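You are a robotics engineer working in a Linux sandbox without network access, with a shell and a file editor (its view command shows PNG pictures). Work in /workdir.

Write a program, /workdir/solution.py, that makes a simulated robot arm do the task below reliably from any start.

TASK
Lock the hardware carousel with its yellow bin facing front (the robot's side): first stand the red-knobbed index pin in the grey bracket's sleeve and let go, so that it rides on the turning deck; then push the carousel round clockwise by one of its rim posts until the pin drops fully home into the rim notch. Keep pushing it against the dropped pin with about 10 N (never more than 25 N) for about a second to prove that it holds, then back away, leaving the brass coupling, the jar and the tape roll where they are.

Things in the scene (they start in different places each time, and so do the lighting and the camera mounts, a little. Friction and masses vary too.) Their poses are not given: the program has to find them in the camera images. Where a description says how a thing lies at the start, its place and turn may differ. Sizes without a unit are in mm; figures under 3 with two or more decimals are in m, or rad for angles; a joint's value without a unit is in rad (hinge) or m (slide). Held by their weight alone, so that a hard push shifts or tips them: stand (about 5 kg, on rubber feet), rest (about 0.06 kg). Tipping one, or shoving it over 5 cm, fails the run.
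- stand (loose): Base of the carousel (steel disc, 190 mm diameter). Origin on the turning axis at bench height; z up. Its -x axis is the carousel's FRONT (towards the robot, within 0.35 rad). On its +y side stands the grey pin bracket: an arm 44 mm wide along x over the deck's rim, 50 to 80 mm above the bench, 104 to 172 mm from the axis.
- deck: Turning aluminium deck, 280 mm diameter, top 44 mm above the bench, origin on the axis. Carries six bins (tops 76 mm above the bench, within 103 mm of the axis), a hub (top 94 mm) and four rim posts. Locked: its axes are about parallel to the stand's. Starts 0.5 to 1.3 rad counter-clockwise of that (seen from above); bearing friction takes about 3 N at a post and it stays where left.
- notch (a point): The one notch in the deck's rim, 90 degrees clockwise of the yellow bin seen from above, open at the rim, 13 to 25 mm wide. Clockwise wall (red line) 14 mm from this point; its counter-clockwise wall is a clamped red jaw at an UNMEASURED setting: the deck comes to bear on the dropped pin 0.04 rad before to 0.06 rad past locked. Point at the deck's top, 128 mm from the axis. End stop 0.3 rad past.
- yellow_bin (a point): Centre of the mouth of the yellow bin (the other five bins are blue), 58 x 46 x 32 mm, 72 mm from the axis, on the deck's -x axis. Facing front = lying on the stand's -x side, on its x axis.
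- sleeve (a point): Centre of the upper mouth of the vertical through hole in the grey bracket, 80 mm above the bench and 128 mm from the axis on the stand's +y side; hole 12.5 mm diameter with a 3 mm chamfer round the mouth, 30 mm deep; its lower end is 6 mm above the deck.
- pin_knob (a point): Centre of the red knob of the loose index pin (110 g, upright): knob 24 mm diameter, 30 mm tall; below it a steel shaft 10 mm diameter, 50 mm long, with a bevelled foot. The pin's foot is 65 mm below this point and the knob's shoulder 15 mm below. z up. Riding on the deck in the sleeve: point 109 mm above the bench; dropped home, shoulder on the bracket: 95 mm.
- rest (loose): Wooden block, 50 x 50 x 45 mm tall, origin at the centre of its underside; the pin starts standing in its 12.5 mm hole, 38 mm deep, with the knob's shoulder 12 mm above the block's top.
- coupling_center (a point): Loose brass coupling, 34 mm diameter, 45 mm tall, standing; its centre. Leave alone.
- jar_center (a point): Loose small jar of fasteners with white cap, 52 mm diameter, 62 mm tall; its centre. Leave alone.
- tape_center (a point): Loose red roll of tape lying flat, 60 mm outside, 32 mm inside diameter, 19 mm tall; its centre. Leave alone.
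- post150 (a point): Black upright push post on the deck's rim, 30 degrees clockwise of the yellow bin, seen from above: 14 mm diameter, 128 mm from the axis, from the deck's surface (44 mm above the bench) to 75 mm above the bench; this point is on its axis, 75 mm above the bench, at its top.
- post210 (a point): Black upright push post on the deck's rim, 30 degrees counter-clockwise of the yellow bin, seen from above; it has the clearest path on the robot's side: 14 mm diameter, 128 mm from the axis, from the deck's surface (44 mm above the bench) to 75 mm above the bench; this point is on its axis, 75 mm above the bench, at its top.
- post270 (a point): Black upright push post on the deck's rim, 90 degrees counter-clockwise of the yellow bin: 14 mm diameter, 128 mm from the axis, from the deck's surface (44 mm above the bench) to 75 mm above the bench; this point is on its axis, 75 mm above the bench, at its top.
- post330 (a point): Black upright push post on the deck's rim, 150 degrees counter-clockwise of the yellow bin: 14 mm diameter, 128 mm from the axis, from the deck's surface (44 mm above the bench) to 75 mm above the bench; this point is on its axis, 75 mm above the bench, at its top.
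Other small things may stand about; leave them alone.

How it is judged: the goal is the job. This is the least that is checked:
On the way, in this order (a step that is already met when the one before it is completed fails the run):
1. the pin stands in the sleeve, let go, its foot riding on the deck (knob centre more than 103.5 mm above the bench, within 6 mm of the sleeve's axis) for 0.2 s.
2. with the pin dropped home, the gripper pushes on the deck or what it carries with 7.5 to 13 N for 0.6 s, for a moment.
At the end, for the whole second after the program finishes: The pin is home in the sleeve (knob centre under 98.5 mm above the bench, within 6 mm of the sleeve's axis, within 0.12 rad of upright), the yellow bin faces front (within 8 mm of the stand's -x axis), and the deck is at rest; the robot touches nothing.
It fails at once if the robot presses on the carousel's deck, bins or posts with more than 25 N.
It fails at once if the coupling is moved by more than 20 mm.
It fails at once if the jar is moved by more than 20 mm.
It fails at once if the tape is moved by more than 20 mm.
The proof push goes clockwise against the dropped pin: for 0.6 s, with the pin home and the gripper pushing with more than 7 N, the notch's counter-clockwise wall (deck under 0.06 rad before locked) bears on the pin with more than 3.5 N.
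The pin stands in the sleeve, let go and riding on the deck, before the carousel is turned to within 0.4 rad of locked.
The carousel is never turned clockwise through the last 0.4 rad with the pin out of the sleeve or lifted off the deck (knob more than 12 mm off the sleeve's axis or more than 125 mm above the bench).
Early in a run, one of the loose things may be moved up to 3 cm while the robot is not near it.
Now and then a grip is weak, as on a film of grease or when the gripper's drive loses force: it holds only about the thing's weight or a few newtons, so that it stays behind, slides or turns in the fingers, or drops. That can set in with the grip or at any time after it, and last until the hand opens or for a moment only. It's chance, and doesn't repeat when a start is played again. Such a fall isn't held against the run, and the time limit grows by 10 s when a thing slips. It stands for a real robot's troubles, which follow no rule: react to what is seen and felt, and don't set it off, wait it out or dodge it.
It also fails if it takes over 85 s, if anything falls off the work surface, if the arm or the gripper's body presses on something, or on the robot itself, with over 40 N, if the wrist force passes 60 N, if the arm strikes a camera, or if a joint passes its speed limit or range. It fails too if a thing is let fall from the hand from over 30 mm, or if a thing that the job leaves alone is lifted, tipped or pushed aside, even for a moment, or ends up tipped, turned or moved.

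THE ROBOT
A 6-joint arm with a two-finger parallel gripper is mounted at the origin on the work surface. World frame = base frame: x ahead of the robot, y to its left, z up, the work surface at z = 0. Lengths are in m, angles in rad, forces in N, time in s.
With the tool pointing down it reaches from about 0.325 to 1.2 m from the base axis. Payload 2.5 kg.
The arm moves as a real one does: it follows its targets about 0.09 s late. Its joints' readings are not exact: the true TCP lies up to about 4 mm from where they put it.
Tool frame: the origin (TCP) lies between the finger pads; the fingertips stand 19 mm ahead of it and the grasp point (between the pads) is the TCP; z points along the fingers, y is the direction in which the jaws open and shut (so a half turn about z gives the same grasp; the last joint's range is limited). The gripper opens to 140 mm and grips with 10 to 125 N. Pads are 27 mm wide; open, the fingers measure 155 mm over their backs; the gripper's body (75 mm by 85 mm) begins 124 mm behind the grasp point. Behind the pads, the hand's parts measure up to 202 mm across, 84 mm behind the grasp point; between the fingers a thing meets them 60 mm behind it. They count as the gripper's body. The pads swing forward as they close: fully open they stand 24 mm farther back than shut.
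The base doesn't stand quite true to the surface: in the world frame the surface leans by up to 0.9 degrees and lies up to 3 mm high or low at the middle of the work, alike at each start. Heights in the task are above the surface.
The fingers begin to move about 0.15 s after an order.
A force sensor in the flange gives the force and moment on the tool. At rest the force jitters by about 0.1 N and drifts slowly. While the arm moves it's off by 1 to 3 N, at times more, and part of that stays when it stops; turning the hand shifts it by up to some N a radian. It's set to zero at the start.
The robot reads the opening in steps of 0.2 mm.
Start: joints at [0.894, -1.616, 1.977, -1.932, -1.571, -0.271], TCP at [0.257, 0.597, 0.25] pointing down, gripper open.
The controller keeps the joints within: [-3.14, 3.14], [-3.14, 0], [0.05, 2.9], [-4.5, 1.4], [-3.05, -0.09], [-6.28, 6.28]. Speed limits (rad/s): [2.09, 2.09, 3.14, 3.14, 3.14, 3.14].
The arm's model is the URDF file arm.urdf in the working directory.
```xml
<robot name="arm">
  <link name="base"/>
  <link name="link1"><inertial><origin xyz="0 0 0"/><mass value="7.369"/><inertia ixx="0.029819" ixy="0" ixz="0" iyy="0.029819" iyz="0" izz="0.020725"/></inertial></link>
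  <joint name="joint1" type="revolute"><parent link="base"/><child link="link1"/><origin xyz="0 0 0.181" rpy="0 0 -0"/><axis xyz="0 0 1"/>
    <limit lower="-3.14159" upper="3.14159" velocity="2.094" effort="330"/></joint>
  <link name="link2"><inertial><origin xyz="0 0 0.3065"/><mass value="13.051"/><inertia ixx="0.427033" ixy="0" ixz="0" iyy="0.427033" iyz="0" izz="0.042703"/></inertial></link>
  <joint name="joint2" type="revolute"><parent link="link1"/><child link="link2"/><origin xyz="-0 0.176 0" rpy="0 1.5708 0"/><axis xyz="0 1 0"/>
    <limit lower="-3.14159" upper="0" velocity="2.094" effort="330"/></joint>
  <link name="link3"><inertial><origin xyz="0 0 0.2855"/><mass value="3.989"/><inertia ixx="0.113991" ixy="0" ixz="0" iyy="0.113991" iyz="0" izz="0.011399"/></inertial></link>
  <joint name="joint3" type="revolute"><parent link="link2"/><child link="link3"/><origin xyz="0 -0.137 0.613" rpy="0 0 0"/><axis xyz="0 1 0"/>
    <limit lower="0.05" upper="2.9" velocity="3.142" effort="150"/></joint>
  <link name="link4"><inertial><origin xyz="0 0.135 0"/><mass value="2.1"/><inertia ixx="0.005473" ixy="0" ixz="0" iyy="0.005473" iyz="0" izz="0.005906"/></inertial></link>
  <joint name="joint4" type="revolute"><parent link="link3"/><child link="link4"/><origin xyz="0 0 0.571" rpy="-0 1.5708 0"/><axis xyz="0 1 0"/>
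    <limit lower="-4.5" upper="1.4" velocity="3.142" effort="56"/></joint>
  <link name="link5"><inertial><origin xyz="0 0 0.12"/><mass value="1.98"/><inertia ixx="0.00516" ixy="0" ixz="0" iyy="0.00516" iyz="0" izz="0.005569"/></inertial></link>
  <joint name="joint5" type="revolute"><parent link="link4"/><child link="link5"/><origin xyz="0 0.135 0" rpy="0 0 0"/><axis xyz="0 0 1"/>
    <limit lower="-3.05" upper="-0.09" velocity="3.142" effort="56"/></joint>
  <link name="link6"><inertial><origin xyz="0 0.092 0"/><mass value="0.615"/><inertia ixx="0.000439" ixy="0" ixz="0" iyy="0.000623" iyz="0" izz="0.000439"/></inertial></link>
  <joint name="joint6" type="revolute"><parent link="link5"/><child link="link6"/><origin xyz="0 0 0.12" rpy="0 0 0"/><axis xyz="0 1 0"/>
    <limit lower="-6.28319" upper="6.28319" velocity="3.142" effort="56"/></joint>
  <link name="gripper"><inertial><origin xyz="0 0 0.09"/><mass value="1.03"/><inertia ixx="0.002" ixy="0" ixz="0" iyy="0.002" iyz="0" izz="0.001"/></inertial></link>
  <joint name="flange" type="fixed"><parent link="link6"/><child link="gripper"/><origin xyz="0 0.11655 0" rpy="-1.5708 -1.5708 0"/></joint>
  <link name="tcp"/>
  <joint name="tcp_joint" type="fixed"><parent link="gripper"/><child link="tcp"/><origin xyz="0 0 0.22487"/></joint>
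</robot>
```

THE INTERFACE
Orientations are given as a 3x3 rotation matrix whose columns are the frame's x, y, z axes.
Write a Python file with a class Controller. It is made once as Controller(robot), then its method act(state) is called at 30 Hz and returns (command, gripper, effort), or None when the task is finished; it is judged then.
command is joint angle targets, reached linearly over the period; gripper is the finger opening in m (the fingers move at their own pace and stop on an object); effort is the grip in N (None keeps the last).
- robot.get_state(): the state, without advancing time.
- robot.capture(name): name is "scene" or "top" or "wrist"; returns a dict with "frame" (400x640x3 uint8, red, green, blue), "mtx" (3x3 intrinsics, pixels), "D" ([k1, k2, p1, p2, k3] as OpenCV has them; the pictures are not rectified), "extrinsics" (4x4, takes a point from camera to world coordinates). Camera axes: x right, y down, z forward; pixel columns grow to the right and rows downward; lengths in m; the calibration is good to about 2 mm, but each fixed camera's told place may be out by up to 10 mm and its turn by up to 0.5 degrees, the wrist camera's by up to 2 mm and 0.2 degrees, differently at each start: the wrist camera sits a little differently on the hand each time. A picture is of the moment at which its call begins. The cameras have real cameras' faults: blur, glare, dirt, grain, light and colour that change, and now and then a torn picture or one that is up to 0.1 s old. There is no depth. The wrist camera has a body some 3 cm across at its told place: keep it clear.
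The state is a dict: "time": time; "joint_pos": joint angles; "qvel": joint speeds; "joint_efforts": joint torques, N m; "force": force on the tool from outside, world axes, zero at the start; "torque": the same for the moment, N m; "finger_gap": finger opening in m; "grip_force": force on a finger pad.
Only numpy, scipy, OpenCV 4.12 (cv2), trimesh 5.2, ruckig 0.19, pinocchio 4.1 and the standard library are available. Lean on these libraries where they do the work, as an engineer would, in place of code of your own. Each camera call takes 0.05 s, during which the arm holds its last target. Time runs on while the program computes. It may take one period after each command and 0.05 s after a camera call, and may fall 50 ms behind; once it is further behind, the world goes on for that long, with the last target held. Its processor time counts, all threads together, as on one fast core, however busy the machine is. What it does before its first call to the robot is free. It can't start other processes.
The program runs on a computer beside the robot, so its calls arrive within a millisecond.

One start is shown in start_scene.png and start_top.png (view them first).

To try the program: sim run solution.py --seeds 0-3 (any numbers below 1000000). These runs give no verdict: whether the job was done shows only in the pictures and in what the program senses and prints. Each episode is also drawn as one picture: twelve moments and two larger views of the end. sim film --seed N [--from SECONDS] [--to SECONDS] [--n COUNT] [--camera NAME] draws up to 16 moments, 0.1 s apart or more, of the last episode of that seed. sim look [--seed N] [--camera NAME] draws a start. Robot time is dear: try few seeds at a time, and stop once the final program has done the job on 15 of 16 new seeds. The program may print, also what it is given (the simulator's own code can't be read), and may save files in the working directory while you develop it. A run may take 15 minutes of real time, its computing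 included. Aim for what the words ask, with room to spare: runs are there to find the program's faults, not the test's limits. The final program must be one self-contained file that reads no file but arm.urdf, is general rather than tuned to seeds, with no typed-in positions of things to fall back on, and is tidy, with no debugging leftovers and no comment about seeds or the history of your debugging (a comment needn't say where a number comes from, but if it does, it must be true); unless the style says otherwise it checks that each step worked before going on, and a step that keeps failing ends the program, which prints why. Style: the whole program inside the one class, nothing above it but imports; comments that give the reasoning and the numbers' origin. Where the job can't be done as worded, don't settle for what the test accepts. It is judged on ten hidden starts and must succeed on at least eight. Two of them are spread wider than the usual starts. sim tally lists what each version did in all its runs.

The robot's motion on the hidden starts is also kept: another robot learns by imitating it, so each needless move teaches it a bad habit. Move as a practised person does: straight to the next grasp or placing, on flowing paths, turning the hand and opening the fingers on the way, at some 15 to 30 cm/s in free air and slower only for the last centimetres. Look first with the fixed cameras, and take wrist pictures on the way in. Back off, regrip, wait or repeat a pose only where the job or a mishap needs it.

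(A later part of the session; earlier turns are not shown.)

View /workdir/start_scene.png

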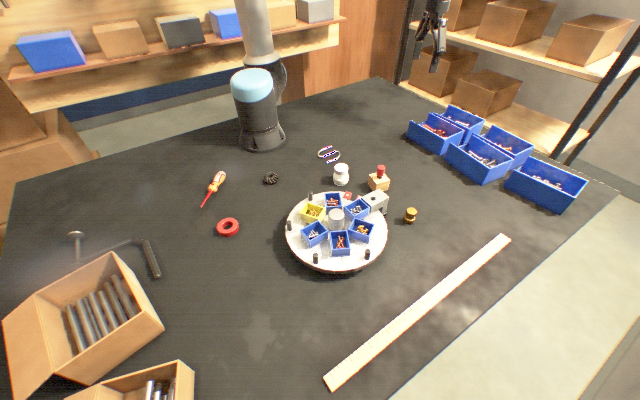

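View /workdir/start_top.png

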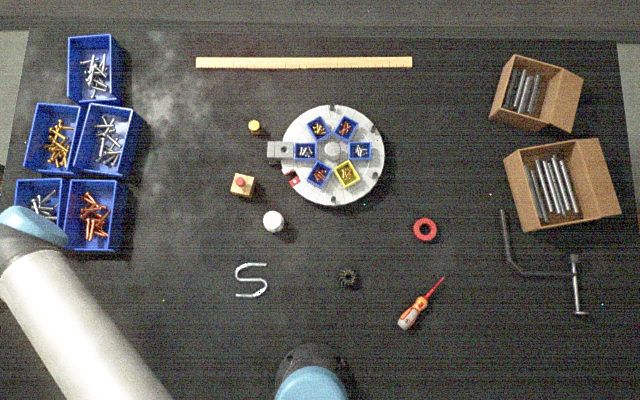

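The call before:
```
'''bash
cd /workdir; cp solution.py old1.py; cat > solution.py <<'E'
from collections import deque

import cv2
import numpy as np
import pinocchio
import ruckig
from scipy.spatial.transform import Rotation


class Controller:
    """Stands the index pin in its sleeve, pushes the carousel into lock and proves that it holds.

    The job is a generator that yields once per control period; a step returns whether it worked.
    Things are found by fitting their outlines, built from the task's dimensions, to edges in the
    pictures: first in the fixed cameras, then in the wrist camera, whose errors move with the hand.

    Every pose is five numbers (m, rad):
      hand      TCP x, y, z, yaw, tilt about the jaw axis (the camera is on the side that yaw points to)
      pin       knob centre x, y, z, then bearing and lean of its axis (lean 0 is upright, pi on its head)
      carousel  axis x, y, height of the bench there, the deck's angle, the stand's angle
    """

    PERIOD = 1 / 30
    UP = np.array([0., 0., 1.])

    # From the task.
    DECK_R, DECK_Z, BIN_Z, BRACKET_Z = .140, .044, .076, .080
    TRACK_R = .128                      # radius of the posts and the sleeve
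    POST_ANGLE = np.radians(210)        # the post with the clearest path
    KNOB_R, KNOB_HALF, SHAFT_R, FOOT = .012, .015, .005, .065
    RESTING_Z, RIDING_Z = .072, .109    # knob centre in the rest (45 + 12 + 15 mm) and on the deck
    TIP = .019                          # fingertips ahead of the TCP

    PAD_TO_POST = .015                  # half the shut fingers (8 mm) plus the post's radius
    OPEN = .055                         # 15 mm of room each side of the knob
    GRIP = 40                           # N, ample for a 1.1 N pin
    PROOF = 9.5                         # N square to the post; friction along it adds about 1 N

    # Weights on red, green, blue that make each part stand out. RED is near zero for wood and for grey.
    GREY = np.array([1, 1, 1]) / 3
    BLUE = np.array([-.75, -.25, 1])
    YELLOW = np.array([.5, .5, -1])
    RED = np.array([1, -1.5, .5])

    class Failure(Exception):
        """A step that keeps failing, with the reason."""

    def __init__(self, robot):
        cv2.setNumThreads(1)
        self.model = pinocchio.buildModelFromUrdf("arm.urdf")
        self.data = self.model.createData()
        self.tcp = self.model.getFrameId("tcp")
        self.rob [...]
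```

View /workdir/a.png

```text
218162930 | dx -0.8 y  0.9 dz  0.0 l-0.002 q0.59 s0.46 0.01 | dx -0.1 y  1.3 dz  0.0 l-0.006 q0.58 s0.44 0.01 | dx -0.5 y  1.7 dz  0.0 l 0.009 q0.61 s0.45 0.01 | dx -0.7 y  1.3 dz  0.0 l 0.024 q0.67 s0.45 0.02 0.016
218163414 | dx -0.5 y  1.0 dz  0.0 l 0.007 q0.62 s0.46 0.00 | dx -0.6 y  1.3 dz  0.0 l 0.005 q0.59 s0.43 0.01 | dx -0.6 y  1.3 dz  0.0 l 0.035 q0.61 s0.41 0.06 0.017
218164620 | dx -0.5 y  0.7 dz  0.0 l 0.010 q0.75 s0.59 0.01 | dx -0.3 y  0.7 dz  0.0 l 0.031 q0.59 s0.53 0.01 | dx -0.5 y  0.6 dz  0.0 l 0.039 q0.68 s0.53 0.05 0.019
218168165 | dx -0.4 y  1.2 dz  0.0 l 0.004 q0.76 s0.54 0.02 | dx -0.4 y  1.4 dz  0.0 l-0.010 q0.72 s0.51 0.03 | dx -0.8 y  1.4 dz  0.0 l 0.029 q0.75 s0.49 0.02 0.018
218231531 | dx -0.6 y  0.2 dz  0.0 l 0.009 q0.89 s0.66 0.00 | dx -0.5 y  0.7 dz  0.0 l 0.009 q0.84 s0.63 0.00 0.016
218245911 | dx -0.3 y  1.0 dz  0.0 l 0.006 q0.73 s0.51 0.01 | dx -0.5 y  1.6 dz  0.0 l 0.005 q0.61 s0.38 0.01 | dx -0.7 y  1.7 dz  0.0 l 0.022 q0.67 s0.40 0.04 0.016
218246846 | dx -0.8 y  0.3 dz  0.0 l-0.004 q0.79 s0.57 0.01 | dx -0.7 y  0.5 dz  0.0 l-0.005 q0.67 s0.50 0.02 | dx -0.8 y  0.5 dz  0.0 l 0.003 q0.61 s0.48 0.01 0.013
218274506 | dx -1.2 y -0.6 dz -3.3 l 0.003 q0.83 s0.53 0.01 | dx  0.1 y -0.4 dz -3.3 l 0.004 q0.86 s0.53 0.01 | dx -0.3 y -0.6 dz -3.3 l 0.049 q0.92 s0.50 0.03 0.013
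218286453 | dx -1.2 y  1.6 dz -3.2 l-0.001 q0.86 s0.57 0.01 | dx -0.2 y  1.8 dz -3.2 l 0.015 q0.86 s0.55 0.03 | dx -0.1 y  2.1 dz -3.2 l 0.011 q0.75 s0.51 0.02 0.014
218287252 | dx  1.1 y  0.9 dz  3.1 l 0.009 q0.59 s0.32 0.04 | dx -0.0 y  0.9 dz  3.1 l-0.007 q0.59 s0.36 0.01 | dx -0.3 y  0.7 dz  3.1 l 0.022 q0.45 s0.30 0.01 0.011
218287916 | dx  0.0 y  0.1 dz  0.0 l 0.008 q0.47 s0.44 0.02 | dx  0.0 y -0.1 dz  0.0 l 0.011 q0.49 s0.46 0.03 | dx -0.0 y -0.1 dz  0.0 l 0.017 q0.51 s0.45 0.01 0.014
(np.True_, np.False_, np.False_, np.True_) [ 0.4812  0.0431  0.0138 -0.002   3.1416] 0.12061778099999998
(np.True_, np.False_, np.False_, np.True_) [0.5921 0.1126 0.0178 0.0025 3.1416] 0.07523477300000003
(np.True_, np.False_, np.False_, False) [0.5921 0.1126 0.0178 0.0025 3.1416] 0.02784743500000042
(np.True_, np.False_, np.False_, np.True_) [0.5117 0.1801 0.0114 5.226  1.5708] 0.07984016399999971
[np.int64(0), np.int64(0), np.int64(0), np.int64(0)]
(np.True_, np.False_, np.False_, np.True_) [0.5805 0.2099 0.0143 5.1644 1.5708] 0.2110386179999999
[np.int64(73), np.int64(32), np.int64(17), np.int64(1)]
(np.True_, np.False_, np.False_, np.True_) [0.726  0.1492 0.0127 3.0013 1.5708] 0.12975342199999984
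[np.int64(49), np.int64(22), np.int64(16), np.int64(5)]
```

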